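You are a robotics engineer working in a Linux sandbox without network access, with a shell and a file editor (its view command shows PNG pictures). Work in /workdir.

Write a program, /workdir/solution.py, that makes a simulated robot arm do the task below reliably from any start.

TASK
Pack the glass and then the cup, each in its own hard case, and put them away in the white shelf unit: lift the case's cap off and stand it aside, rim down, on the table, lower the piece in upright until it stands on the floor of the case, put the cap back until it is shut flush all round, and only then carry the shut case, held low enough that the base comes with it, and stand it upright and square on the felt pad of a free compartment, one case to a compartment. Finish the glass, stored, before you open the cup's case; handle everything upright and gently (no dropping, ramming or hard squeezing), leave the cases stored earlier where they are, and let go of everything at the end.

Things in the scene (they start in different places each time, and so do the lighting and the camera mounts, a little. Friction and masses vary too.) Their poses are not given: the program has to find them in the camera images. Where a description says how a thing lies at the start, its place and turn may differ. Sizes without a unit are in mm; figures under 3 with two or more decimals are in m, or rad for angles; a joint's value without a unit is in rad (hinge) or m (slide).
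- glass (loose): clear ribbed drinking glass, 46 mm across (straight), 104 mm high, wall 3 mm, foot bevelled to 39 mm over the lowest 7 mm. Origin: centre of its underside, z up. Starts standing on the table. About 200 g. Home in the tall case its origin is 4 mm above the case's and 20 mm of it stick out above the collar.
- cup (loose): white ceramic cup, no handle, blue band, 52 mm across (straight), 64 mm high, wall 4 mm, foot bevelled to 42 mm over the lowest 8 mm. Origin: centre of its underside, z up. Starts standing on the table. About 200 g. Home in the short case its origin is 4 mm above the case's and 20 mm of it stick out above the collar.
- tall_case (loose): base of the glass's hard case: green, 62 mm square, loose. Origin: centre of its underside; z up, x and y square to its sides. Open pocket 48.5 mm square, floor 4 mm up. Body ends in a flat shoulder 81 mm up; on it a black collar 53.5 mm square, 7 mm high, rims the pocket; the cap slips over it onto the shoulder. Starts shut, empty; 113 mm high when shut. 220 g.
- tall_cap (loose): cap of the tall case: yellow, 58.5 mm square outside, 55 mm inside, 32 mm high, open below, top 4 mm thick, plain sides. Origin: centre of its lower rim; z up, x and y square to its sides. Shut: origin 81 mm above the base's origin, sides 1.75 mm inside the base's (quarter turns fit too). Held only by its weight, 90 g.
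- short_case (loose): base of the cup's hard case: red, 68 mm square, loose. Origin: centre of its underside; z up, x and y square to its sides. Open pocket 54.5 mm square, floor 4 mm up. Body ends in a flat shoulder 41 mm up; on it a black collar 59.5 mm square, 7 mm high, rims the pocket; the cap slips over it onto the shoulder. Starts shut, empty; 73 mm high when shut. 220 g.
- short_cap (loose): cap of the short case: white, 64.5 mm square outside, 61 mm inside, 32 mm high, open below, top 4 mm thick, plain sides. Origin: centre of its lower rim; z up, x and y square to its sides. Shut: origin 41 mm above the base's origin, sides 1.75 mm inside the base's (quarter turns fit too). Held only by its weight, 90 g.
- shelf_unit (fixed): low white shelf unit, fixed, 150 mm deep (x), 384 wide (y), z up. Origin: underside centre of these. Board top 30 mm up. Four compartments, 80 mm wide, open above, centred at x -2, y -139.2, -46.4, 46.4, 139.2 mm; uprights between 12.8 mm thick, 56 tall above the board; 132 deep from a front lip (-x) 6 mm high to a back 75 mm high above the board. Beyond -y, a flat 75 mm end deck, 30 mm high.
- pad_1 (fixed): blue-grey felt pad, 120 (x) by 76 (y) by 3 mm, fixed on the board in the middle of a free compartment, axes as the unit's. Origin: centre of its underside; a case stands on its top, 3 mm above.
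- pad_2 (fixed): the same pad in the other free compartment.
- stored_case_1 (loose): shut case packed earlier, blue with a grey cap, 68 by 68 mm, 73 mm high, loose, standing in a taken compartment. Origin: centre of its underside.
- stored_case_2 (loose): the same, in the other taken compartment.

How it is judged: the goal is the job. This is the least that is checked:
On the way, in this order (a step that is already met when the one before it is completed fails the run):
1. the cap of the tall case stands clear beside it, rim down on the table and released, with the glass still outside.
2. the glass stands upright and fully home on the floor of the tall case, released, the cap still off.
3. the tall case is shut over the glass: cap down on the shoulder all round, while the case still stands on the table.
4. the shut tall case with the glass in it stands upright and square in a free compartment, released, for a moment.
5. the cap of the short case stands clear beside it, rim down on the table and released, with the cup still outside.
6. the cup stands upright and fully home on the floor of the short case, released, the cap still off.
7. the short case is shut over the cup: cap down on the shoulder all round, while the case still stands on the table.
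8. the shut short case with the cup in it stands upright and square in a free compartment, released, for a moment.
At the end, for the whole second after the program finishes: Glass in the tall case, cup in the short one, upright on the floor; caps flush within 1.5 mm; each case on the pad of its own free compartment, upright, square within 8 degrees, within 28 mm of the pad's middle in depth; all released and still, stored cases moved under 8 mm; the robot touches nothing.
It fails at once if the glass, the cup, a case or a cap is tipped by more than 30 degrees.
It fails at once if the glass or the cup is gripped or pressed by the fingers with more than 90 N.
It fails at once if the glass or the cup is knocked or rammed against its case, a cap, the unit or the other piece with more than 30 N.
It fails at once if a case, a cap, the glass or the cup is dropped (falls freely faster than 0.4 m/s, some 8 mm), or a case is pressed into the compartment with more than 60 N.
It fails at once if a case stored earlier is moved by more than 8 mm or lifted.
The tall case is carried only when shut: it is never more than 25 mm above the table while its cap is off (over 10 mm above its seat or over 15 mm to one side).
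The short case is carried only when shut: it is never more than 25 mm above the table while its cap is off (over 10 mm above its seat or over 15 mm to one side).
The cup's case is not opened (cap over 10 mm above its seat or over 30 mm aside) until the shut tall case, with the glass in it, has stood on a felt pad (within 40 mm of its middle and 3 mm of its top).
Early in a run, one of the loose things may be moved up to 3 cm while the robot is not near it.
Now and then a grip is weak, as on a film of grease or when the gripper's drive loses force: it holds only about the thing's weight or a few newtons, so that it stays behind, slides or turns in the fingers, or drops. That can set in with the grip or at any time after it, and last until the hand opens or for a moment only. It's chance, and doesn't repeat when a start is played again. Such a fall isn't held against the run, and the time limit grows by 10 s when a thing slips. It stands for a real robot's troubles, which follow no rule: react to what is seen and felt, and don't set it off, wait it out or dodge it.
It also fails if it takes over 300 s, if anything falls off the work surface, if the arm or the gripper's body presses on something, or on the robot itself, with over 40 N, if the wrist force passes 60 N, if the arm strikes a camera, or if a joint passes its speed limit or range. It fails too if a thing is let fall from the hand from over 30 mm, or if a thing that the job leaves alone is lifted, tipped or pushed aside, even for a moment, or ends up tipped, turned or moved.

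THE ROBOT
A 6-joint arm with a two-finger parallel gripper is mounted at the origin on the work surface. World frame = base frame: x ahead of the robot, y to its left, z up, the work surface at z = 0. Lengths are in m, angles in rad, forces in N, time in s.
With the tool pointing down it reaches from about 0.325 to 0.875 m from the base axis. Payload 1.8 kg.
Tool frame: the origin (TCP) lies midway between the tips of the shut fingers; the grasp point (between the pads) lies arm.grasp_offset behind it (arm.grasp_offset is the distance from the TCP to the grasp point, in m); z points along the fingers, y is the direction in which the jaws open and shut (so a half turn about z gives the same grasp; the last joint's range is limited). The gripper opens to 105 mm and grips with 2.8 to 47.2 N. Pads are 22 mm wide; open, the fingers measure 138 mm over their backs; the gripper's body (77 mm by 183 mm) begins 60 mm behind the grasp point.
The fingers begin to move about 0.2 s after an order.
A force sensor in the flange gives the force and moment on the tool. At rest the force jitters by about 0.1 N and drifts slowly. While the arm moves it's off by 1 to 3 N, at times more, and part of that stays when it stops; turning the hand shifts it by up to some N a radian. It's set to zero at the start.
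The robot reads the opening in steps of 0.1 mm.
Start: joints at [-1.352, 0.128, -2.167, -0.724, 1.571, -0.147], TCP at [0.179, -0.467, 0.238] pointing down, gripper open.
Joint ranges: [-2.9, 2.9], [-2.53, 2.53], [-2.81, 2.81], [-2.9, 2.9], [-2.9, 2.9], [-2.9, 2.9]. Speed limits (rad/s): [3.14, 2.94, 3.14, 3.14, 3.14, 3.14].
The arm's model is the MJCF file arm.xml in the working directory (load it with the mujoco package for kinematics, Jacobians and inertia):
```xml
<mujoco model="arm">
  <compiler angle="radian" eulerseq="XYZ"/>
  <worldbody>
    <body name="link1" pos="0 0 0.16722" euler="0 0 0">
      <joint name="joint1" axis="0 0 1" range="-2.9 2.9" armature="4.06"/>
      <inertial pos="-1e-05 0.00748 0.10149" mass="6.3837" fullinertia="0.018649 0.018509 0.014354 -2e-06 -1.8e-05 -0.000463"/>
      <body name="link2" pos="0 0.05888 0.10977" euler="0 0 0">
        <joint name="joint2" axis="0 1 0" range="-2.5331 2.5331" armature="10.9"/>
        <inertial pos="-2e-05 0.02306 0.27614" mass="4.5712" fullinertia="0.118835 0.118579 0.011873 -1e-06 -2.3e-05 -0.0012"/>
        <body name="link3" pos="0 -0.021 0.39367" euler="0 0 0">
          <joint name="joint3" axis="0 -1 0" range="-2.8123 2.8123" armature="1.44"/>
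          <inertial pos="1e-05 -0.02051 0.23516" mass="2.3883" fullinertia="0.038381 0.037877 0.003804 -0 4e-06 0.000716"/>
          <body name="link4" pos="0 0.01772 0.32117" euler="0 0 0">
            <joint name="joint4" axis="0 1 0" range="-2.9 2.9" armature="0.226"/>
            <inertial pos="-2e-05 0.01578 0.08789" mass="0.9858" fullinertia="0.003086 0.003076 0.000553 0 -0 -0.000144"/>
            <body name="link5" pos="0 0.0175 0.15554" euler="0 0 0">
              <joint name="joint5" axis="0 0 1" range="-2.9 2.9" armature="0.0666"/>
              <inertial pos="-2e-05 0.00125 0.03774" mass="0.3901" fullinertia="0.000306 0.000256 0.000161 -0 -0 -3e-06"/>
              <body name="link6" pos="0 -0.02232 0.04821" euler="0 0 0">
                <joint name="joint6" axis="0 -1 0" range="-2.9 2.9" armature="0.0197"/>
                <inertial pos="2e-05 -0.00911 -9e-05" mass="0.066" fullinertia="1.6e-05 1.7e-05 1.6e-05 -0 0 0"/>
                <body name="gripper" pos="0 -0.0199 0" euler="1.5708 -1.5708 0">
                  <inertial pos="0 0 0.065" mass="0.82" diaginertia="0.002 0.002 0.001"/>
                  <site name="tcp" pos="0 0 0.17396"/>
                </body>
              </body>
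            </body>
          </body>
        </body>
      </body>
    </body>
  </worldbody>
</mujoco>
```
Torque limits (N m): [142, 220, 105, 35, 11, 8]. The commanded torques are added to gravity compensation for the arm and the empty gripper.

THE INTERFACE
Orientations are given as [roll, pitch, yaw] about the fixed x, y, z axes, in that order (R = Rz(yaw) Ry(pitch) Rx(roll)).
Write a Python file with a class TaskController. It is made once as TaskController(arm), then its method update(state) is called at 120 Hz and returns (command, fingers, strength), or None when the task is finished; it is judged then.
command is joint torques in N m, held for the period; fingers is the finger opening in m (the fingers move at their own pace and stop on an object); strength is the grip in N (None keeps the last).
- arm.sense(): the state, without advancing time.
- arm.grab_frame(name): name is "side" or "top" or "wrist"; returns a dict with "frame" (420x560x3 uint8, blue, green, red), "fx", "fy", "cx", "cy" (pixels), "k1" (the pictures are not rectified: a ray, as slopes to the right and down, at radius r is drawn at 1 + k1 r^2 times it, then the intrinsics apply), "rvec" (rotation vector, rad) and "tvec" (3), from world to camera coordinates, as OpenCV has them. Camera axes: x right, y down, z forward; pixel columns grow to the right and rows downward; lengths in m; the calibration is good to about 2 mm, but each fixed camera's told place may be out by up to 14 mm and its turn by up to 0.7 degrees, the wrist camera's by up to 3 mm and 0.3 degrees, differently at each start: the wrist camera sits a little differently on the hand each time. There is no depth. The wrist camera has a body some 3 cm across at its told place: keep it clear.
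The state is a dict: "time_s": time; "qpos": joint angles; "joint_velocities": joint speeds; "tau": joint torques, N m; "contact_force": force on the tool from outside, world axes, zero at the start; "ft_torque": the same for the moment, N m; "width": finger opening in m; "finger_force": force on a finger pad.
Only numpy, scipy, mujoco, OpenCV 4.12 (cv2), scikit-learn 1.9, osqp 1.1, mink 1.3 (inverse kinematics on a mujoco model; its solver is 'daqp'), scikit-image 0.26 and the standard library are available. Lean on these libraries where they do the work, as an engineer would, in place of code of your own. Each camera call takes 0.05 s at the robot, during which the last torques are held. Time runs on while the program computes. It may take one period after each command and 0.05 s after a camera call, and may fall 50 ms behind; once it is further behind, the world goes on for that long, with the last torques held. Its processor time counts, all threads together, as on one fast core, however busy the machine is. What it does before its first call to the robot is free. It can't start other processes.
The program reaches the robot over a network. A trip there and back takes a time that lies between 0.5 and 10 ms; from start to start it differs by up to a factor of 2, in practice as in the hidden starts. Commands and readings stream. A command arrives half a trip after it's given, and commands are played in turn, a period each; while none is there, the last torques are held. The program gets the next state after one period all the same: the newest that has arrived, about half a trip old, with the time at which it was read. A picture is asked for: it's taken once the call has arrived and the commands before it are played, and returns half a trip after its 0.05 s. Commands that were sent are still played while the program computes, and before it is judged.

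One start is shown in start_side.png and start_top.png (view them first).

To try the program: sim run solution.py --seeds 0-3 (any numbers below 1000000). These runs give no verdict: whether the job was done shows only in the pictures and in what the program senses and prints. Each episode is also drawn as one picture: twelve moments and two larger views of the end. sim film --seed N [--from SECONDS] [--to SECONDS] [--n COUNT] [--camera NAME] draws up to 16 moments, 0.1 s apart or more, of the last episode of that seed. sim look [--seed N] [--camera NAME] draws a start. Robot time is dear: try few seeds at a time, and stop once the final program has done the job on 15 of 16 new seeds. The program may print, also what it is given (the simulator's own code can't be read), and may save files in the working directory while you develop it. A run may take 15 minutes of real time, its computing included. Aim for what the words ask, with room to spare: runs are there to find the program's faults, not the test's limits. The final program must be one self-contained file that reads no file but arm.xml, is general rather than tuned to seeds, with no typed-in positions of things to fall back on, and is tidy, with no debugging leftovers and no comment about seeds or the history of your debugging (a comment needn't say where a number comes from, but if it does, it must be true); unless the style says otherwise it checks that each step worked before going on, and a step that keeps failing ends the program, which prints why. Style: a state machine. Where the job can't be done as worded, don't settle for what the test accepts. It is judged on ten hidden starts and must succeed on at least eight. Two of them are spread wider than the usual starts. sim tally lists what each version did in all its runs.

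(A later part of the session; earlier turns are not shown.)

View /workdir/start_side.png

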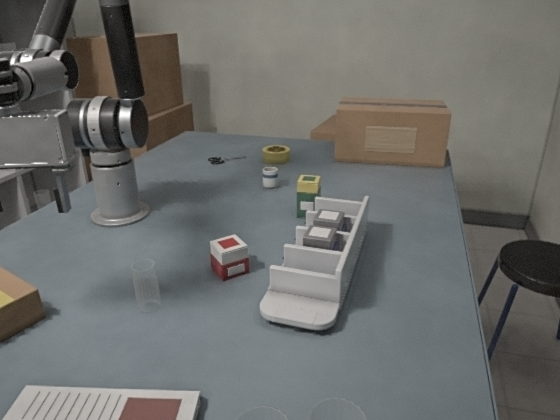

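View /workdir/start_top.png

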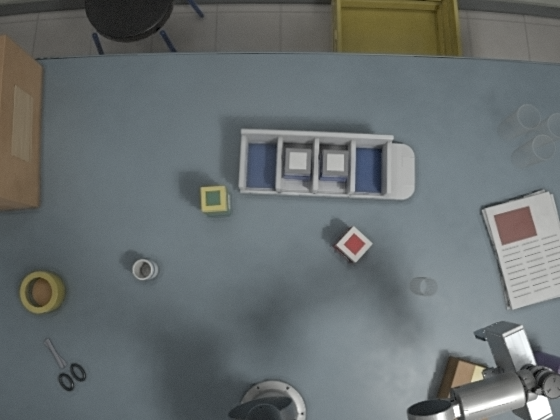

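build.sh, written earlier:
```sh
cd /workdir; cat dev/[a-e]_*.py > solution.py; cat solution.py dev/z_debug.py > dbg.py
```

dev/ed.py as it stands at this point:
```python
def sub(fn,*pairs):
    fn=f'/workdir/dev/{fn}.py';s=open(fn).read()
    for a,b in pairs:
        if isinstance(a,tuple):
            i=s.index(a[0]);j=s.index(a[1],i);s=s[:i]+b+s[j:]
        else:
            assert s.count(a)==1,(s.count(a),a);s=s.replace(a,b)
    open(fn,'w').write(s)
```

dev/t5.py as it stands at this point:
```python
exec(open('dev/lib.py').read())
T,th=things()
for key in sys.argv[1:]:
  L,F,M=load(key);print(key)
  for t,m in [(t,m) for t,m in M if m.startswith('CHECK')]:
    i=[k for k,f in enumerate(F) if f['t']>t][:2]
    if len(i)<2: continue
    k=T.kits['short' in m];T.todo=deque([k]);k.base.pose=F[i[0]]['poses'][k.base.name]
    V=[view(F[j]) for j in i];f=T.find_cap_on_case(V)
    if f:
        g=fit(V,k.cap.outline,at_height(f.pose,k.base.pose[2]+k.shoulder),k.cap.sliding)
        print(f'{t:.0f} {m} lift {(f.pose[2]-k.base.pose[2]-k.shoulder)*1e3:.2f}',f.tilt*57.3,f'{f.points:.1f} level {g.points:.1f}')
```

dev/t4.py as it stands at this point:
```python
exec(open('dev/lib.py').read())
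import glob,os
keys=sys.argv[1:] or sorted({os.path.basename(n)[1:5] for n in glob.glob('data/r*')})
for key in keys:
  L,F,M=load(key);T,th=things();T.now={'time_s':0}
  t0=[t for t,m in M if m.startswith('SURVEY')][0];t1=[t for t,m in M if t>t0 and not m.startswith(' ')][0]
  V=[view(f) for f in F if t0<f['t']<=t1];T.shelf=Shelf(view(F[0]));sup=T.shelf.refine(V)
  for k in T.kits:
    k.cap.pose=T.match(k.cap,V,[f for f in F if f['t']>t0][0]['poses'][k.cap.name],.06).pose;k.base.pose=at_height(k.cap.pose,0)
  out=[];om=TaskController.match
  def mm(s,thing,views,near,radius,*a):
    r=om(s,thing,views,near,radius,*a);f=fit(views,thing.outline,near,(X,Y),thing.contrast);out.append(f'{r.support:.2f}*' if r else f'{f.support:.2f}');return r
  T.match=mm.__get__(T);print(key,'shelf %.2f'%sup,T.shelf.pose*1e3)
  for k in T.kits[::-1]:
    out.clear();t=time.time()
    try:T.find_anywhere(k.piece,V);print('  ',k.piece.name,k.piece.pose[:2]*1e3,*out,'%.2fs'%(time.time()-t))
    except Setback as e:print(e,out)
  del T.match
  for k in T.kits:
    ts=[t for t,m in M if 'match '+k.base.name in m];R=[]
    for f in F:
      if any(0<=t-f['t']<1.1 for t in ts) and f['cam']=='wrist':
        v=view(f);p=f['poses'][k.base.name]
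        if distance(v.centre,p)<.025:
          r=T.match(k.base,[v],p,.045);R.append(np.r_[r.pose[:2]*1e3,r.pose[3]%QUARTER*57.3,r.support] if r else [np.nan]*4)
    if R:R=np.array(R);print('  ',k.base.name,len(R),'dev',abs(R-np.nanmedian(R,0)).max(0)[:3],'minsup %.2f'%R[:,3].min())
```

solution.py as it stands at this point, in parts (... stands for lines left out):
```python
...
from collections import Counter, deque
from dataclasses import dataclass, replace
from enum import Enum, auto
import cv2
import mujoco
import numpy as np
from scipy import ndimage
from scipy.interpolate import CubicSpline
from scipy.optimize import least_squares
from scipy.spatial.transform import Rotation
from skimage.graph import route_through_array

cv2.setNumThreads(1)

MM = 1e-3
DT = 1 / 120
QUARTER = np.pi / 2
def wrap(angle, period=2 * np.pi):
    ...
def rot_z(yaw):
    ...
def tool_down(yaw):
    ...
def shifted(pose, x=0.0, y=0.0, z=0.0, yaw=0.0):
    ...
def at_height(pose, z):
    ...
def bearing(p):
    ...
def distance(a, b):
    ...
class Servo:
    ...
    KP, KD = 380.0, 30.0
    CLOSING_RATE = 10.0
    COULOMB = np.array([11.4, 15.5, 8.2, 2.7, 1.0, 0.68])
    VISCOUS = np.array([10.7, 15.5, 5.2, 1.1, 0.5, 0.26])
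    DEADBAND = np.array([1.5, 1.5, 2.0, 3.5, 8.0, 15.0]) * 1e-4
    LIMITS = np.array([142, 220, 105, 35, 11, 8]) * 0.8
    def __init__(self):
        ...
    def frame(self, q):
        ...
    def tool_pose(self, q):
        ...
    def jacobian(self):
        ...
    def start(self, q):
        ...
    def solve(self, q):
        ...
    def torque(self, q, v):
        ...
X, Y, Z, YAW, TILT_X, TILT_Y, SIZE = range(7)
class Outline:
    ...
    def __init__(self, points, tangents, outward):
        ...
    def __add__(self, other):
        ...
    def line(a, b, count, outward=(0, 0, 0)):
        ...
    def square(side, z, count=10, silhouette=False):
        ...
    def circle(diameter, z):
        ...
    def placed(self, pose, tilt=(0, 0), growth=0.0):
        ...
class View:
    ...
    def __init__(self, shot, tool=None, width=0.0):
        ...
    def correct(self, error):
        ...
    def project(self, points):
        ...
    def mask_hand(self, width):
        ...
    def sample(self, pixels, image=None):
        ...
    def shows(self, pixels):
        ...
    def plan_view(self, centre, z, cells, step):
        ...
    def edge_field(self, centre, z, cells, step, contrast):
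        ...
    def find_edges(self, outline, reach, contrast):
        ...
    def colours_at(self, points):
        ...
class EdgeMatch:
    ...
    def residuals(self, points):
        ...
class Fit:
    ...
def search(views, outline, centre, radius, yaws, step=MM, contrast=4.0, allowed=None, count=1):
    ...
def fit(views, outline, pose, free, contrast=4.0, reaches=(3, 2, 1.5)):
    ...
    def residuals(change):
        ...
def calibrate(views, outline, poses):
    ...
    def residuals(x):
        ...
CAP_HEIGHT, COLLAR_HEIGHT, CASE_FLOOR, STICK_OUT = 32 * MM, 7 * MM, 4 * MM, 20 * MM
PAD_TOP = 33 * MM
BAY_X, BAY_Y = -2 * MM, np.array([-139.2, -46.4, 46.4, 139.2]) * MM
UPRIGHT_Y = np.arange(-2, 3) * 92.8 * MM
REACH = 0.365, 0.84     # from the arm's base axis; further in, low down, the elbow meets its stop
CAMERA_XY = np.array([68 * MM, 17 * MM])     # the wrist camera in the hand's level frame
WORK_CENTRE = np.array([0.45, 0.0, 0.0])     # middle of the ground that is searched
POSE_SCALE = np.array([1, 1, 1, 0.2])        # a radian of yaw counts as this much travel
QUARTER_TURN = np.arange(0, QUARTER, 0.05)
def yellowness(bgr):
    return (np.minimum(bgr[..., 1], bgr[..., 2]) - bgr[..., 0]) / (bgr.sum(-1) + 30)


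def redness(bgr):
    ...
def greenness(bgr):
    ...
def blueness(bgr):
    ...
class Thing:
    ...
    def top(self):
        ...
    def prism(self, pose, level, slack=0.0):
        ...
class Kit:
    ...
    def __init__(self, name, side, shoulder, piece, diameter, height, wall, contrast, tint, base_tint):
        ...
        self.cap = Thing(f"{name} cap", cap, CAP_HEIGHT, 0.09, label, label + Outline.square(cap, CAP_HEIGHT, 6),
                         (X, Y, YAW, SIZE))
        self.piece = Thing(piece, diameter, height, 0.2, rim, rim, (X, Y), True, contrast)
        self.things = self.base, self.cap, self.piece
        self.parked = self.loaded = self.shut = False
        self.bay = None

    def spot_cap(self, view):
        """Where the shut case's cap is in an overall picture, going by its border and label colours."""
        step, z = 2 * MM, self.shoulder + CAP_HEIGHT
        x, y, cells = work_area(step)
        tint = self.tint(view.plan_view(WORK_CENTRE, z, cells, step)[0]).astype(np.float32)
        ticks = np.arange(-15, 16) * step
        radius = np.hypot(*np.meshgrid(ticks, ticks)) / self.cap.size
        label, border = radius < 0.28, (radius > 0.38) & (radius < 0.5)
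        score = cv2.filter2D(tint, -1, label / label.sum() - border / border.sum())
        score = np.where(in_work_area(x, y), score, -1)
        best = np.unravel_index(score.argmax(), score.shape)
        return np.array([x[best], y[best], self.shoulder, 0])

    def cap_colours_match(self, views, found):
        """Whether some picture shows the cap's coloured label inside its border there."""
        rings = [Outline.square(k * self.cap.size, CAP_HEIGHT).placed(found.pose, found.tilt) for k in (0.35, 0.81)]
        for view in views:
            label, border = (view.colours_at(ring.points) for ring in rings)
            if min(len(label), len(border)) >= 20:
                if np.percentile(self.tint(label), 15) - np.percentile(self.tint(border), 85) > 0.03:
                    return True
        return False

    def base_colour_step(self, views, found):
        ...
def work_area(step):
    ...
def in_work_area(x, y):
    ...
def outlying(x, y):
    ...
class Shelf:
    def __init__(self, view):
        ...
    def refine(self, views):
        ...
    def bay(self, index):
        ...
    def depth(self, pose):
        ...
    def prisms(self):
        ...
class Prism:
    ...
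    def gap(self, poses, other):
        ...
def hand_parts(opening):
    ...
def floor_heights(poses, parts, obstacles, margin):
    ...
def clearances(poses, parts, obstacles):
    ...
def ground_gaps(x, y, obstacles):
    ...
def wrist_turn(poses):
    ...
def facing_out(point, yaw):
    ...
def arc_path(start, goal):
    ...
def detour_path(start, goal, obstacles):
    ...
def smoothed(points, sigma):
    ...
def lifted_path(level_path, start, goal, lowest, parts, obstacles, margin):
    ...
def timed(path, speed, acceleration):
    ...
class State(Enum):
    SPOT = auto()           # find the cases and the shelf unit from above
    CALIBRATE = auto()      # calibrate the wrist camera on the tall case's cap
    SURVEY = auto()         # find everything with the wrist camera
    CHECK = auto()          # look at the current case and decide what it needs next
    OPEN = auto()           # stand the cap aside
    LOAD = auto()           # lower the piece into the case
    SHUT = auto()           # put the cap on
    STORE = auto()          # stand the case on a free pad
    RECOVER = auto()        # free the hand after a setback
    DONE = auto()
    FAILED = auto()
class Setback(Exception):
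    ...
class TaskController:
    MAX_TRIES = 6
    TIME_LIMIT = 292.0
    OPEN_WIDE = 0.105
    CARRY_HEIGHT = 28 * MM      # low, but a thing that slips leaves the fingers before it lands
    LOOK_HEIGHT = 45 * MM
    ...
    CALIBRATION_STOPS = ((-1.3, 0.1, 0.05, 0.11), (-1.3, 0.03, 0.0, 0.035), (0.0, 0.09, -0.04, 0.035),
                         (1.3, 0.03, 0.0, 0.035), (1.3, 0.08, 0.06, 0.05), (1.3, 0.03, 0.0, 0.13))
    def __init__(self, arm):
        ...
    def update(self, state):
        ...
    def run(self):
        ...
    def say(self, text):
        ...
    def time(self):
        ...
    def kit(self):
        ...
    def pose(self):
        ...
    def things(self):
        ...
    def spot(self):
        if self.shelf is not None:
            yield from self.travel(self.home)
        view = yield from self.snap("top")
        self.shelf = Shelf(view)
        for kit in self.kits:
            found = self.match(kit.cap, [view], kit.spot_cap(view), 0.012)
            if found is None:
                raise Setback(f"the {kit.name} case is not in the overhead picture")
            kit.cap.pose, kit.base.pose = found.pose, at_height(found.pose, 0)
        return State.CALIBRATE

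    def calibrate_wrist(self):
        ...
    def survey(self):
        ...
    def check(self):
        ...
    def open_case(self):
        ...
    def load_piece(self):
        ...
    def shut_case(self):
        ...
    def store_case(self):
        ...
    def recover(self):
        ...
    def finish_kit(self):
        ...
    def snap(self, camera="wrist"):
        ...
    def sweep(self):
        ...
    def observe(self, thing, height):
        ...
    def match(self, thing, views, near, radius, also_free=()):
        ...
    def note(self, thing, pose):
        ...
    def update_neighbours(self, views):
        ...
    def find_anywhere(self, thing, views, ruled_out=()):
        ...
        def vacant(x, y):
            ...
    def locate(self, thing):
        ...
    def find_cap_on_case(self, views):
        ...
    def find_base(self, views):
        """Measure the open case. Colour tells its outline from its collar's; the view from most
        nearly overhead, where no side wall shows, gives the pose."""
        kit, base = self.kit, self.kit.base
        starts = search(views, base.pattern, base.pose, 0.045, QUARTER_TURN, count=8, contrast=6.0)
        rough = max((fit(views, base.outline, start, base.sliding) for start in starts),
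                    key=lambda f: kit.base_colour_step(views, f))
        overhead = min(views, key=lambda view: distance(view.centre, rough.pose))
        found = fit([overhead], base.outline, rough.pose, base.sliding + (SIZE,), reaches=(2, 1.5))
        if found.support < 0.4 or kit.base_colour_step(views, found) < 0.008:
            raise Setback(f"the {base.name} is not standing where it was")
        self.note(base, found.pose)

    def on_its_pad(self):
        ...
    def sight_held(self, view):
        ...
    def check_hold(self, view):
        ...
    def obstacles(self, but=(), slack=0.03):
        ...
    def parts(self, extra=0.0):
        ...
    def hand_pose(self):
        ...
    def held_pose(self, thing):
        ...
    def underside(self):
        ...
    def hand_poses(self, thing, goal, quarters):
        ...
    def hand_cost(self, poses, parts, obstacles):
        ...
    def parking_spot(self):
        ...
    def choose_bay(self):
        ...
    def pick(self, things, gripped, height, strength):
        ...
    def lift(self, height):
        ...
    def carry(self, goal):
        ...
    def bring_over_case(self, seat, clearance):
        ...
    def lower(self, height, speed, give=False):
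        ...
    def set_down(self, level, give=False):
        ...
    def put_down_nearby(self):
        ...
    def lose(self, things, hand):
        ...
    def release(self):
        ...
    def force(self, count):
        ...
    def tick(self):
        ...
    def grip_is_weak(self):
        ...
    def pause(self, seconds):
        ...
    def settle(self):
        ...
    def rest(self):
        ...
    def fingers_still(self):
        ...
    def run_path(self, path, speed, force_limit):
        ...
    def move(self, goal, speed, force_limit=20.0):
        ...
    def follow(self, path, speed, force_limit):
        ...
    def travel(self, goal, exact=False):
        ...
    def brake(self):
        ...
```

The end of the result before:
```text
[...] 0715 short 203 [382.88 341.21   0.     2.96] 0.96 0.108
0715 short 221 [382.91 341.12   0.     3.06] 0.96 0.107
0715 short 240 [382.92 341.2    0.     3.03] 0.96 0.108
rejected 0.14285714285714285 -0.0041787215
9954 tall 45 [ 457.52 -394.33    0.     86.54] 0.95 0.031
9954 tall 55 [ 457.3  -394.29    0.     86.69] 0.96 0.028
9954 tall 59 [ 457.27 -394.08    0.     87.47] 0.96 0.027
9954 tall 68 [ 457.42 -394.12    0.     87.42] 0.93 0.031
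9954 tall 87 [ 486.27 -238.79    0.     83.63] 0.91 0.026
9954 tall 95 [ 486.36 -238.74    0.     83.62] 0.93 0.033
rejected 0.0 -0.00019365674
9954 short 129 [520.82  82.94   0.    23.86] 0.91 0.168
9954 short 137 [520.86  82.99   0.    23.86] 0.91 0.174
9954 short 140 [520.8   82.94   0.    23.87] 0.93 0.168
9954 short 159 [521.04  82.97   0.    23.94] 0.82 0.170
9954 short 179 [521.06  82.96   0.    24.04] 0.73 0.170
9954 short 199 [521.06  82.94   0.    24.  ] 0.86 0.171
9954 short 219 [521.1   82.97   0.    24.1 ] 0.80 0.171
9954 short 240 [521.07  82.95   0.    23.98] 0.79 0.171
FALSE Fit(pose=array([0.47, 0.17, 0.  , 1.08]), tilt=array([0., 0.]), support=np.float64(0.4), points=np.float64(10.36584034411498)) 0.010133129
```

```bash
cd /workdir; python - <<'E'
import sys;sys.path.insert(0,'/workdir/dev')
from ed import sub
sub('e_task',("if found.support < 0.4 or kit.base_colour_step","if found.points < 0.35 * len(base.outline.points) or kit.base_colour_step"))
E
sh dev/build.sh; rm -f data/r*; time sim run solution.py --seeds 100-105 | grep -v -E "s  (CHECK|OPEN|LOAD|SHUT|STORE|SPOT|CALIB|SURVEY|RECOVER)"
```

```text
seed 100: ran (157.37 s, 11.67 s of it while the program computed)
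  peaks (forces smoothed over 0.04 s; joint_speed as a share of its limit): {'wrist_N': 6.43, 'joint_speed': 0.61}
  printed:
      76.3 s  setback: the grip on the tall case is weak
     156.1 s  done: both cases are packed and stored
seed 101: ran (167.9 s, 12.85 s of it while the program computed)
  peaks (forces smoothed over 0.04 s; joint_speed as a share of its limit): {'wrist_N': 6.76, 'joint_speed': 0.6}
  printed:
      30.0 s  setback: the grip on the tall cap is weak
     166.6 s  done: both cases are packed and stored
seed 102: ran (162.83 s, 11.11 s of it while the program computed)
  peaks (forces smoothed over 0.04 s; joint_speed as a share of its limit): {'wrist_N': 6.51, 'joint_speed': 0.63}
  printed:
     161.5 s  done: both cases are packed and stored
seed 103: ran (159.43 s, 11.16 s of it while the program computed)
  peaks (forces smoothed over 0.04 s; joint_speed as a share of its limit): {'wrist_N': 6.16, 'joint_speed': 0.59}
  printed:
     158.1 s  done: both cases are packed and stored
seed 104: ran (168.4 s, 11.45 s of it while the program computed)
  peaks (forces smoothed over 0.04 s; joint_speed as a share of its limit): {'wrist_N': 6.18, 'joint_speed': 0.6}
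  printed:
     134.8 s  setback: the grip on the short cap is weak
     167.1 s  done: both cases are packed and stored
seed 105: ran (167.8 s, 11.4 s of it while the program computed)
  peaks (forces smoothed over 0.04 s; joint_speed as a share of its limit): {'wrist_N': 6.64, 'joint_speed': 0.62}
  printed:
     166.5 s  done: both cases are packed and stored
seed 100 drawn, picture: /workdir/pics/film_34_100.png
seed 101 drawn, picture: /workdir/pics/film_34_101.png
seed 102 drawn, picture: /workdir/pics/film_34_102.png
seed 103 drawn, picture: /workdir/pics/film_34_103.png
seed 104 drawn, picture: /workdir/pics/film_34_104.png
seed 105 drawn, picture: /workdir/pics/film_34_105.png
6 run

real	7m21.374s
user	0m0.037s
sys	0m0.013s
```

```bash
cd /workdir; python -c "
import cv2,numpy as np
I=[cv2.resize(cv2.imread(f'pics/film_34_{s}.png')[675:],None,fx=.7,fy=.7,interpolation=cv2.INTER_AREA) for s in range(100,106)]
cv2.imwrite('m.png',np.vstack([np.hstack(I[i:i+2]) for i in (0,2,4)]))"; time sim run solution.py --seeds 106-110 | grep -v -E "s  (CHECK|OPEN|LOAD|SHUT|STORE|SPOT|CALIB|SURVEY|RECOVER)"
```

View /workdir/m.png

```text
seed 106: ran (171.46 s, 11.93 s of it while the program computed)
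  peaks (forces smoothed over 0.04 s; joint_speed as a share of its limit): {'wrist_N': 5.93, 'joint_speed': 0.58}
  printed:
       0.4 s  setback: the tall case is not in the overhead picture
      46.9 s  setback: the grip on the glass is weak
     170.2 s  done: both cases are packed and stored
seed 107: ran (184.12 s, 12.96 s of it while the program computed)
  peaks (forces smoothed over 0.04 s; joint_speed as a share of its limit): {'wrist_N': 6.03, 'joint_speed': 0.65}
  printed:
     117.2 s  setback: the cup slipped from the fingers
     147.9 s  setback: the grip on the short cap is weak
     182.8 s  done: both cases are packed and stored
seed 108: ran (163.13 s, 11.27 s of it while the program computed)
  peaks (forces smoothed over 0.04 s; joint_speed as a share of its limit): {'wrist_N': 7.11, 'joint_speed': 0.6}
  printed:
     161.8 s  done: both cases are packed and stored
seed 109: ran (167.09 s, 11.62 s of it while the program computed)
  peaks (forces smoothed over 0.04 s; joint_speed as a share of its limit): {'wrist_N': 6.53, 'joint_speed': 0.58}
  printed:
     165.8 s  done: both cases are packed and stored
seed 110: ran (3.86 s, 1.52 s of it while the program computed)
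  peaks (forces smoothed over 0.04 s; joint_speed as a share of its limit): {'wrist_N': 0.65, 'joint_speed': 0.02}
  printed:
       0.4 s  setback: the tall case is not in the overhead picture
       0.8 s  setback: the tall case is not in the overhead picture
       1.2 s  setback: the tall case is not in the overhead picture
       1.5 s  setback: the tall case is not in the overhead picture
       1.9 s  setback: the tall case is not in the overhead picture
       2.2 s  setback: the tall case is not in the overhead picture
       2.2 s  giving up: SPOT keeps failing for the tall case (the tall case is not in the overhead picture)
seed 106 drawn, picture: /workdir/pics/film_39_106.png
seed 107 drawn, picture: /workdir/pics/film_39_107.png
seed 108 drawn, picture: /workdir/pics/film_39_108.png
seed 109 drawn, picture: /workdir/pics/film_39_109.png
seed 110 drawn, picture: /workdir/pics/film_39_110.png
5 run

real	3m59.433s
user	0m0.060s
sys	0m0.002s
```

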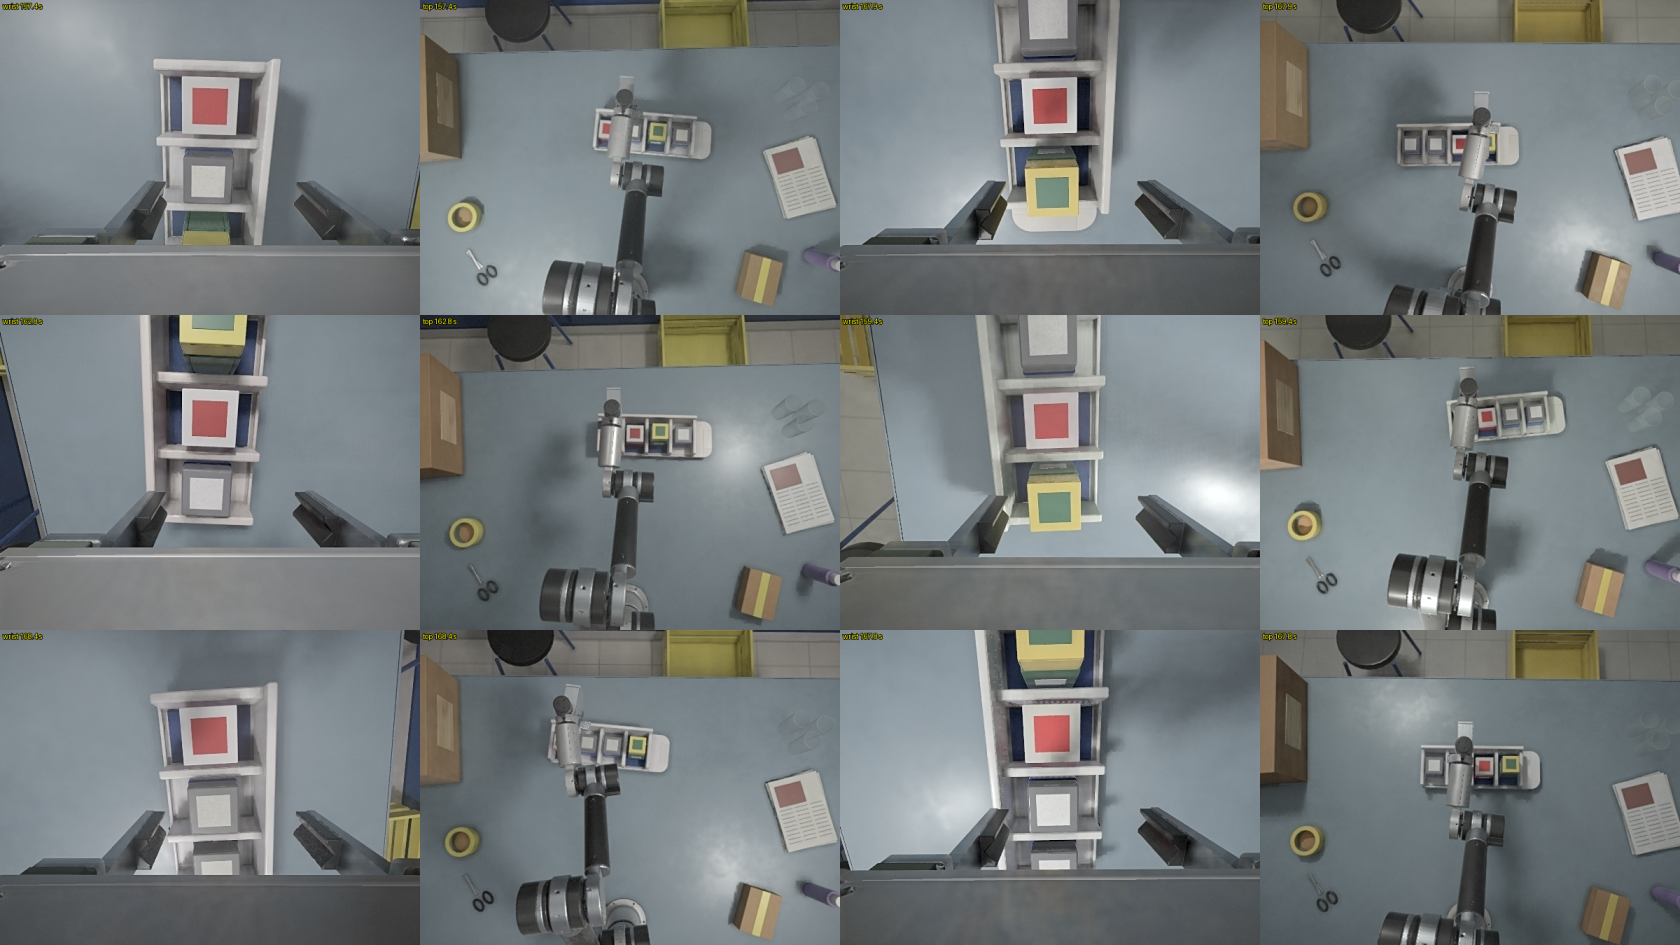

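```bash
cd /workdir; cat > dev/top.py <<'E'
import pickle,numpy as np
class TaskController:
    def __init__(s,arm): s.arm=arm
    def update(s,st):
        f=s.arm.grab_frame('top');pickle.dump(f,open(f"data/top{int(abs(f['tvec']).sum()*1e5)%100000:05d}.pkl",'wb'))
E
sim run dev/top.py --seeds 106,110 >/dev/null; ls data; time sim run dev/top.py --seeds 200-229 | tail -1; cat > dev/t7.py <<'E'
exec(open('dev/lib.py').read())
import glob
T,th=things();ims=[]
for n in sorted(glob.glob('data/top*')):
    v=View(pickle.load(open(n,'rb')));S=Shelf(v);o=f'{n[8:13]} shelf {S.pose*[1e3,1e3,1,57.3]} {S.free}';im=v.shot['frame'].copy()
    for u in v.project(S.outline.placed(S.pose).points): cv2.circle(im,tuple(u.astype(int).tolist()),1,(255,0,255),-1)
    for k in T.kits:
        p=k.spot_cap(v);f=T.match(k.cap,[v],p,.012);o+=f' | {p[:2]*1e3} '+(f'{f.support:.2f}' if f else 'NONE')
        cv2.circle(im,tuple(v.project(p[:3]+[0,0,.032]).astype(int).tolist()),22,(0,255,0) if f else (0,0,255),2)
    print(o);cv2.putText(im,n[8:13],(5,20),0,.7,(0,255,255),2);ims.append(cv2.resize(im[:360],None,fx=.6,fy=.6,interpolation=cv2.INTER_AREA))
sheet(ims,5)
E
python dev/t7.py
```

View /workdir/m.png

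```text
p1.pkl
top67331.pkl
top69437.pkl
30 run
66743 shelf [670.95 104.49   0.    -6.82] [0, 1] | [ 406. -170.] 1.00 | [474. 290.] 1.00
67331 shelf [641.6  109.41   0.     0.31] [0, 1] | [660.  42.] NONE | [446. 314.] 1.00
67418 shelf [530.95  58.26   0.     2.45] [2, 3] | [446. 314.] 1.00 | [358. 242.] 1.00
67482 shelf [681.84  60.06   0.    -3.44] [2, 3] | [ 428. -412.] 1.00 | [ 482. -108.] 1.00
67745 shelf [688.1  102.1    0.     7.15] [1, 2] | [502. -48.] 1.00 | [422. 340.] 1.00
67958 shelf [668.63 -88.46   0.     5.74] [1, 2] | [ 406. -296.] 1.00 | [434. 380.] 1.00
68093 shelf [681.74 -27.74   0.     1.8 ] [0, 3] | [450. 120.] 1.00 | [ 386. -306.] 1.00
68842 shelf [633.17  54.42   0.     3.57] [0, 1] | [336. 380.] 1.00 | [ 400. -372.] 1.00
69131 shelf [691.   -23.96   0.     5.6 ] [1, 2] | [368. 360.] 1.00 | [520.  96.] 1.00
69201 shelf [663.    46.52   0.    -1.97] [2, 3] | [ 408. -240.] 1.00 | [448. 204.] 1.00
69437 shelf [696.32   4.15   0.    -0.81] [0, 2] | [712.  62.] NONE | [536. 120.] 1.00
69716 shelf [592.97 102.77   0.    -2.02] [0, 2] | [454. 368.] 1.00 | [414.  74.] 1.00
69827 shelf [624.93 -27.54   0.    -3.26] [1, 3] | [ 416. -226.] 1.00 | [388. 222.] 1.00
69866 shelf [672.32  36.23   0.     1.49] [0, 1] | [ 522. -224.] 1.00 | [478. 316.] 1.00
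70508 shelf [ 672.99 -103.27    0.      4.82] [1, 2] | [ 350. -336.] 1.00 | [462. -70.] 1.00
70661 shelf [658.62 122.06   0.     0.56] [0, 2] | [452. 378.] 1.00 | [ 344. -258.] 1.00
70663 shelf [644.29  66.02   0.     1.82] [0, 3] | [486. 232.] 1.00 | [442.  46.] 1.00
70736 shelf [578.02  58.85   0.    -5.03] [2, 3] | [416.  34.] 1.00 | [ 392. -336.] 1.00
70749 shelf [691.52  15.13   0.     1.37] [0, 3] | [ 454. -284.] 1.00 | [322. 316.] 1.00
70874 shelf [590.5   92.28   0.    -4.15] [0, 3] | [390. 208.] 1.00 | [418. -58.] 1.00
70915 shelf [704.04  45.52   0.     1.14] [0, 2] | [554.  76.] 1.00 | [ 296. -310.] 1.00
71007 shelf [546.93  84.52   0.    -3.82] [0, 1] | [ 390. -310.] 1.00 | [ 522. -294.] 1.00
71124 shelf [686.68 -35.33   0.     6.16] [0, 2] | [460. -52.] 1.00 | [530. 378.] 1.00
71436 shelf [700.26  59.67   0.    -2.84] [0, 1] | [416. 138.] 1.00 | [ 404. -290.] 1.00
71804 shelf [648.94 -80.83   0.     1.79] [0, 1] | [ 354. -400.] 1.00 | [556. 188.] 1.00
72158 shelf [644.91   8.35   0.    -4.28] [0, 3] | [ 478. -346.] 1.00 | [490. 234.] 1.00
72728 shelf [674.53  33.16   0.     2.77] [1, 3] | [362. 344.] 1.00 | [ 480. -340.] 1.00
72729 shelf [668.33   3.83   0.     4.52] [0, 3] | [ 468. -318.] 1.00 | [404. 166.] 1.00
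72813 shelf [652.99 -10.76   0.    -2.54] [0, 2] | [514. -70.] 1.00 | [404. 254.] 1.00
72872 shelf [628.82  28.62   0.    -4.26] [0, 2] | [470. 134.] 1.00 | [ 438. -228.] 1.00
73135 shelf [570.65  16.76   0.     1.82] [2, 3] | [ 394. -208.] 1.00 | [ 488. -390.] 1.00
73750 shelf [627.26 126.41   0.    -1.02] [1, 3] | [472. 172.] 1.00 | [ 420. -358.] 1.00

real	0m39.442s
user	0m0.051s
sys	0m0.004s
```

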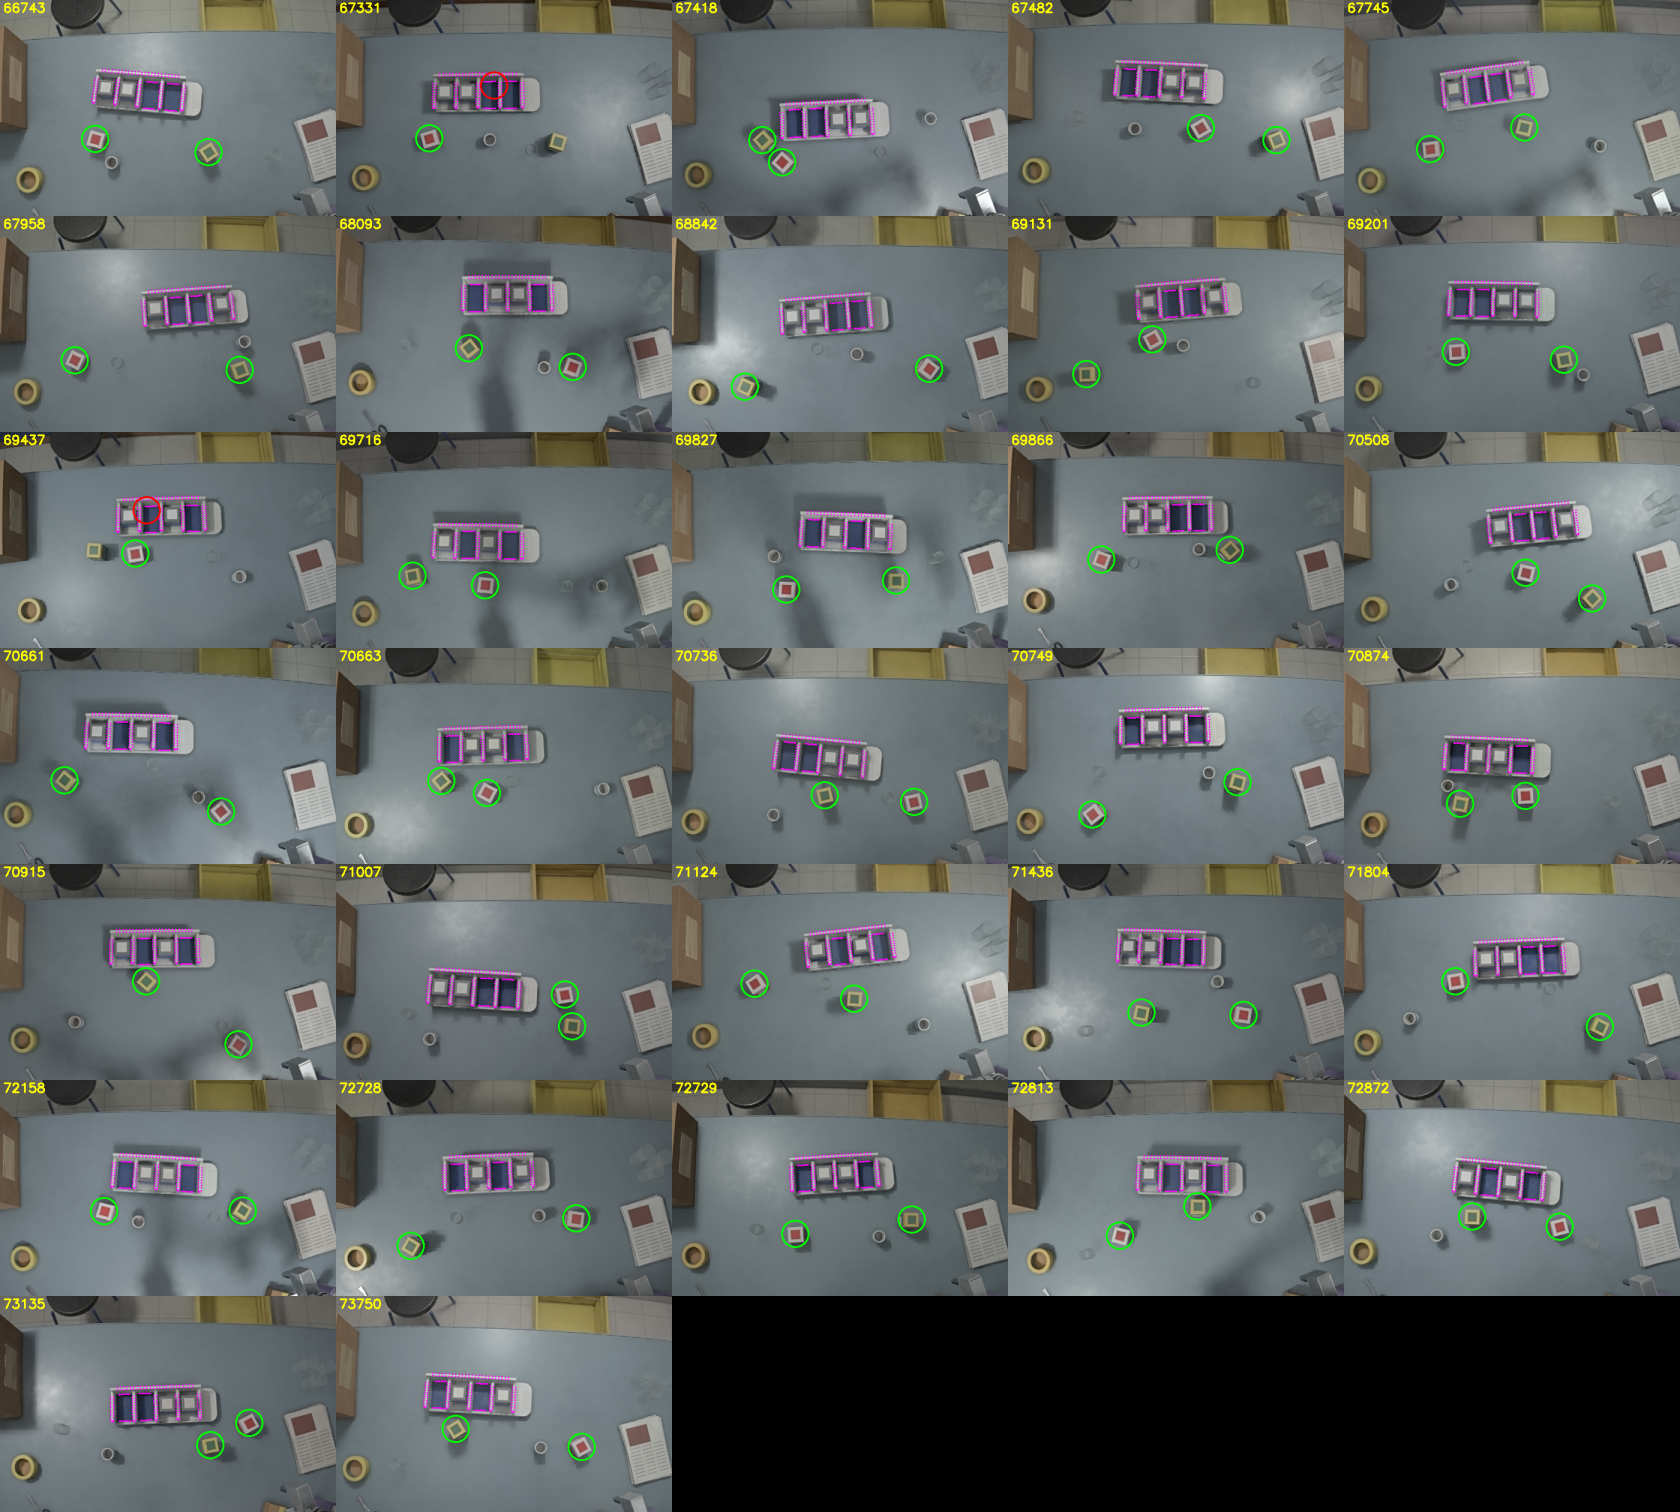

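```bash
cd /workdir; python - <<'E'
import sys;sys.path.insert(0,'/workdir/dev')
from ed import sub
sub('d_scene',
("    return (np.minimum(bgr[..., 1], bgr[..., 2]) - bgr[..., 0]) / (bgr.sum(-1) + 30)","    return np.maximum(np.minimum(bgr[..., 1], bgr[..., 2]) - bgr[..., 0], 0) / (bgr.sum(-1) + 30)"),
("    def spot_cap(self, view):","    def likely_caps(self, view):"),
("Where the shut case's cap is in an overall picture, going by its border and label colours.","Places in an overall picture with the colours of the shut case's cap, the likeliest first."),
(("        score = np.where(in_work_area(x, y), score, -1)","    def cap_colours"),'''        peaks = peak_local_max(score * in_work_area(x, y), min_distance=12, num_peaks=5)
        return [np.array([x[i, j], y[i, j], self.shoulder, 0]) for i, j in peaks]

'''))
sub('a_head',("from skimage.graph","from skimage.feature import peak_local_max\nfrom skimage.graph"))
sub('e_task',("            found = self.match(kit.cap, [view], kit.spot_cap(view), 0.012)\n","            fits = (self.match(kit.cap, [view], place, 0.012) for place in kit.likely_caps(view))\n            found = next(filter(None, fits), None)\n"))
E
sh dev/build.sh; python - <<'E'
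exec(open('dev/lib.py').read())
import glob,subprocess
T,th=things();fr={};R=[]
for n in sorted(glob.glob('data/top*')):
    v=View(pickle.load(open(n,'rb')));fr[n[8:13]]=cv2.resize(v.image,(56,42),interpolation=cv2.INTER_AREA);o=''
    for k in T.kits:
        P=k.likely_caps(v);fs=[T.match(k.cap,[v],p,.012) for p in P];o+=''.join('Y' if f else '.' for f in fs)+' '
        l,b=(v.colours_at(Outline.square(x*k.cap.size,.032).placed(fs[0].pose).points) for x in (.35,.81));o+='%.3f '%(np.percentile(k.tint(l),15)-np.percentile(k.tint(b),85))
    R.append(o)
print(*R,sep='| ')
for s in range(200,230):
    p=subprocess.run(f'sim look --seed {s} --camera top',shell=True,capture_output=True,text=True).stdout.split()[-1]
    im=cv2.resize(cv2.imread(p).astype(np.float32),(56,42),interpolation=cv2.INTER_AREA);print(s,min(fr,key=lambda k:abs(fr[k]-im).mean()),end=', ')
E
```

```text
Y.... 0.097 Y.... 0.200 | Y.... 0.076 Y.... 0.232 | Y.... 0.099 Y.... 0.232 | Y.... 0.070 Y.... 0.175 | Y.... 0.084 Y.... 0.201 | Y.... 0.091 Y.... 0.178 | Y.... 0.094 Y.... 0.230 | Y.... 0.080 Y.... 0.227 | Y.... 0.091 Y.... 0.163 | Y.... 0.092 Y.... 0.184 | Y.... 0.078 Y.... 0.189 | Y.... 0.084 Y.... 0.190 | Y.... 0.098 Y.... 0.223 | Y.... 0.088 Y.... 0.180 | Y.... 0.091 Y.... 0.191 | Y.... 0.101 Y.... 0.191 | Y.... 0.087 Y.... 0.166 | Y.... 0.084 Y.... 0.187 | Y.... 0.092 Y.... 0.176 | Y.... 0.094 Y.... 0.224 | Y.... 0.093 Y.... 0.155 | Y.... 0.084 Y.... 0.222 | Y.... 0.081 Y.... 0.217 | Y.... 0.099 Y.... 0.219 | Y.... 0.101 Y.... 0.220 | Y.... 0.091 Y.... 0.236 | Y.... 0.081 Y.... 0.171 | Y.... 0.083 Y.... 0.208 | Y.... 0.092 Y.... 0.187 | Y.... 0.088 Y.... 0.223 | Y.... 0.100 Y.... 0.232 | Y.... 0.087 Y.... 0.198 
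200 72158, 201 70915, 202 72728, 203 69827, 204 71007, 205 70874, 206 69716, 207 70749, 208 70661, 209 66743, 210 71804, 211 68093, 212 68842, 213 73750, 214 69131, 215 72729, 216 69866, 217 67418, 218 73135, 219 67745, 220 71124, 221 70663, 222 67958, 223 71436, 224 70736, 225 72872, 226 70508, 227 69201, 228 67482, 229 72813,
```

```bash
cd /workdir; time sim run solution.py --seeds 110,201,204,205,217,229 | grep -v -E "s  (CHECK|OPEN|LOAD|SHUT|STORE|SPOT|CALIB|SURVEY|RECOVER)"
```

```text
seed 110: ran (161.78 s, 11.84 s of it while the program computed)
  peaks (forces smoothed over 0.04 s; joint_speed as a share of its limit): {'wrist_N': 6.44, 'joint_speed': 0.59}
  printed:
      77.4 s  setback: the tall case has shifted in the hand
     160.5 s  done: both cases are packed and stored
seed 201: ran (173.12 s, 11.65 s of it while the program computed)
  peaks (forces smoothed over 0.04 s; joint_speed as a share of its limit): {'wrist_N': 6.34, 'joint_speed': 0.59}
  printed:
     121.1 s  setback: the cup slipped from the fingers
     171.8 s  done: both cases are packed and stored
seed 204: ran (170.75 s, 11.97 s of it while the program computed)
  peaks (forces smoothed over 0.04 s; joint_speed as a share of its limit): {'wrist_N': 6.68, 'joint_speed': 0.59}
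  printed:
     150.2 s  setback: the grip on the short case is weak
     169.4 s  done: both cases are packed and stored
seed 205: ran (185.93 s, 16.43 s of it while the program computed)
  peaks (forces smoothed over 0.04 s; joint_speed as a share of its limit): {'wrist_N': 7.73, 'joint_speed': 0.64}
  printed:
      72.3 s  setback: the grip on the tall cap is weak
      82.9 s  setback: the grip on the tall cap went weak
     184.6 s  done: both cases are packed and stored
seed 217: ran (184.93 s, 12.76 s of it while the program computed)
  peaks (forces smoothed over 0.04 s; joint_speed as a share of its limit): {'wrist_N': 6.11, 'joint_speed': 0.6}
  printed:
      31.3 s  setback: the grip on the tall cap is weak
     123.5 s  setback: the cup slipped from the fingers
     183.6 s  done: both cases are packed and stored
seed 229: ran (182.75 s, 11.57 s of it while the program computed)
  peaks (forces smoothed over 0.04 s; joint_speed as a share of its limit): {'wrist_N': 6.07, 'joint_speed': 0.65}
  printed:
      46.9 s  setback: the grip on the glass is weak
     162.8 s  setback: the short case has shifted in the hand
     181.4 s  done: both cases are packed and stored
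seed 110 drawn, picture: /workdir/pics/film_77_110.png
seed 201 drawn, picture: /workdir/pics/film_77_201.png
seed 204 drawn, picture: /workdir/pics/film_77_204.png
seed 205 drawn, picture: /workdir/pics/film_77_205.png
seed 217 drawn, picture: /workdir/pics/film_77_217.png
seed 229 drawn, picture: /workdir/pics/film_77_229.png
6 run

real	7m33.445s
user	0m0.032s
sys	0m0.007s
```

View /workdir/pics/film_77_205.png

```bash
cd /workdir; sim film --seed 205 --from 20 --to 56 --n 16 --camera top; time sim run solution.py --seeds 300-305 | tee r1.txt | grep -v -E "s  (CHECK|OPEN|LOAD|SHUT|STORE|SPOT|CALIB|SURVEY|RECOVER)"
```

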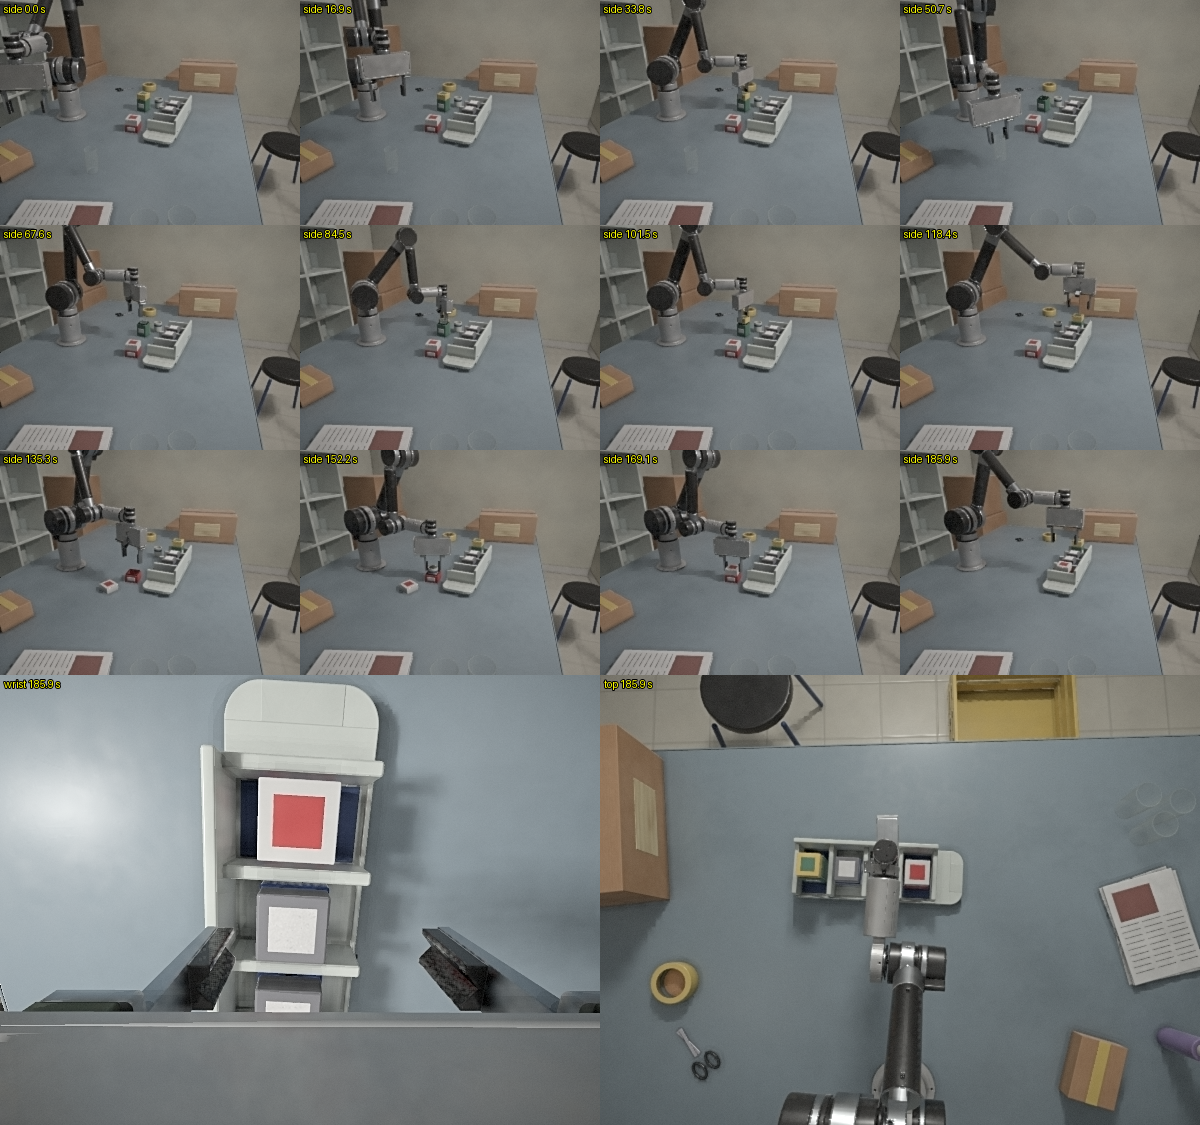

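```text
picture: /workdir/pics/part_2_205.png
seed 300: ran (153.79 s, 11.01 s of it while the program computed)
  peaks (forces smoothed over 0.04 s; joint_speed as a share of its limit): {'wrist_N': 6.48, 'joint_speed': 0.62}
  printed:
     152.5 s  done: both cases are packed and stored
seed 301: ran (157.5 s, 11.51 s of it while the program computed)
  peaks (forces smoothed over 0.04 s; joint_speed as a share of its limit): {'wrist_N': 6.28, 'joint_speed': 0.6}
  printed:
     156.2 s  done: both cases are packed and stored
seed 302: ran (161.99 s, 11.18 s of it while the program computed)
  peaks (forces smoothed over 0.04 s; joint_speed as a share of its limit): {'wrist_N': 6.57, 'joint_speed': 0.61}
  printed:
     160.7 s  done: both cases are packed and stored
seed 303: ran (135.05 s, 6.91 s of it while the program computed)
  peaks (forces smoothed over 0.04 s; joint_speed as a share of its limit): {'wrist_N': 0.93, 'joint_speed': 0.59}
  printed:
      20.8 s  setback: the tall case is not in the wrist pictures
      43.4 s  setback: the tall case is not in the wrist pictures
      65.7 s  setback: the tall case is not in the wrist pictures
      88.3 s  setback: the tall case is not in the wrist pictures
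     110.6 s  setback: the tall case is not in the wrist pictures
     133.1 s  setback: the tall case is not in the wrist pictures
     133.1 s  giving up: SPOT keeps failing for the tall case (the tall case is not in the wrist pictures)
seed 304: ran (165.64 s, 11.28 s of it while the program computed)
  peaks (forces smoothed over 0.04 s; joint_speed as a share of its limit): {'wrist_N': 6.82, 'joint_speed': 0.63}
  printed:
     164.3 s  done: both cases are packed and stored
seed 305: ran (161.38 s, 13.3 s of it while the program computed)
  peaks (forces smoothed over 0.04 s; joint_speed as a share of its limit): {'wrist_N': 6.23, 'joint_speed': 0.61}
  printed:
     160.1 s  done: both cases are packed and stored
seed 300 drawn, picture: /workdir/pics/film_83_300.png
seed 301 drawn, picture: /workdir/pics/film_83_301.png
seed 302 drawn, picture: /workdir/pics/film_83_302.png
seed 303 drawn, picture: /workdir/pics/film_83_303.png
seed 304 drawn, picture: /workdir/pics/film_83_304.png
seed 305 drawn, picture: /workdir/pics/film_83_305.png
6 run

real	6m42.472s
user	0m0.027s
sys	0m0.017s
```

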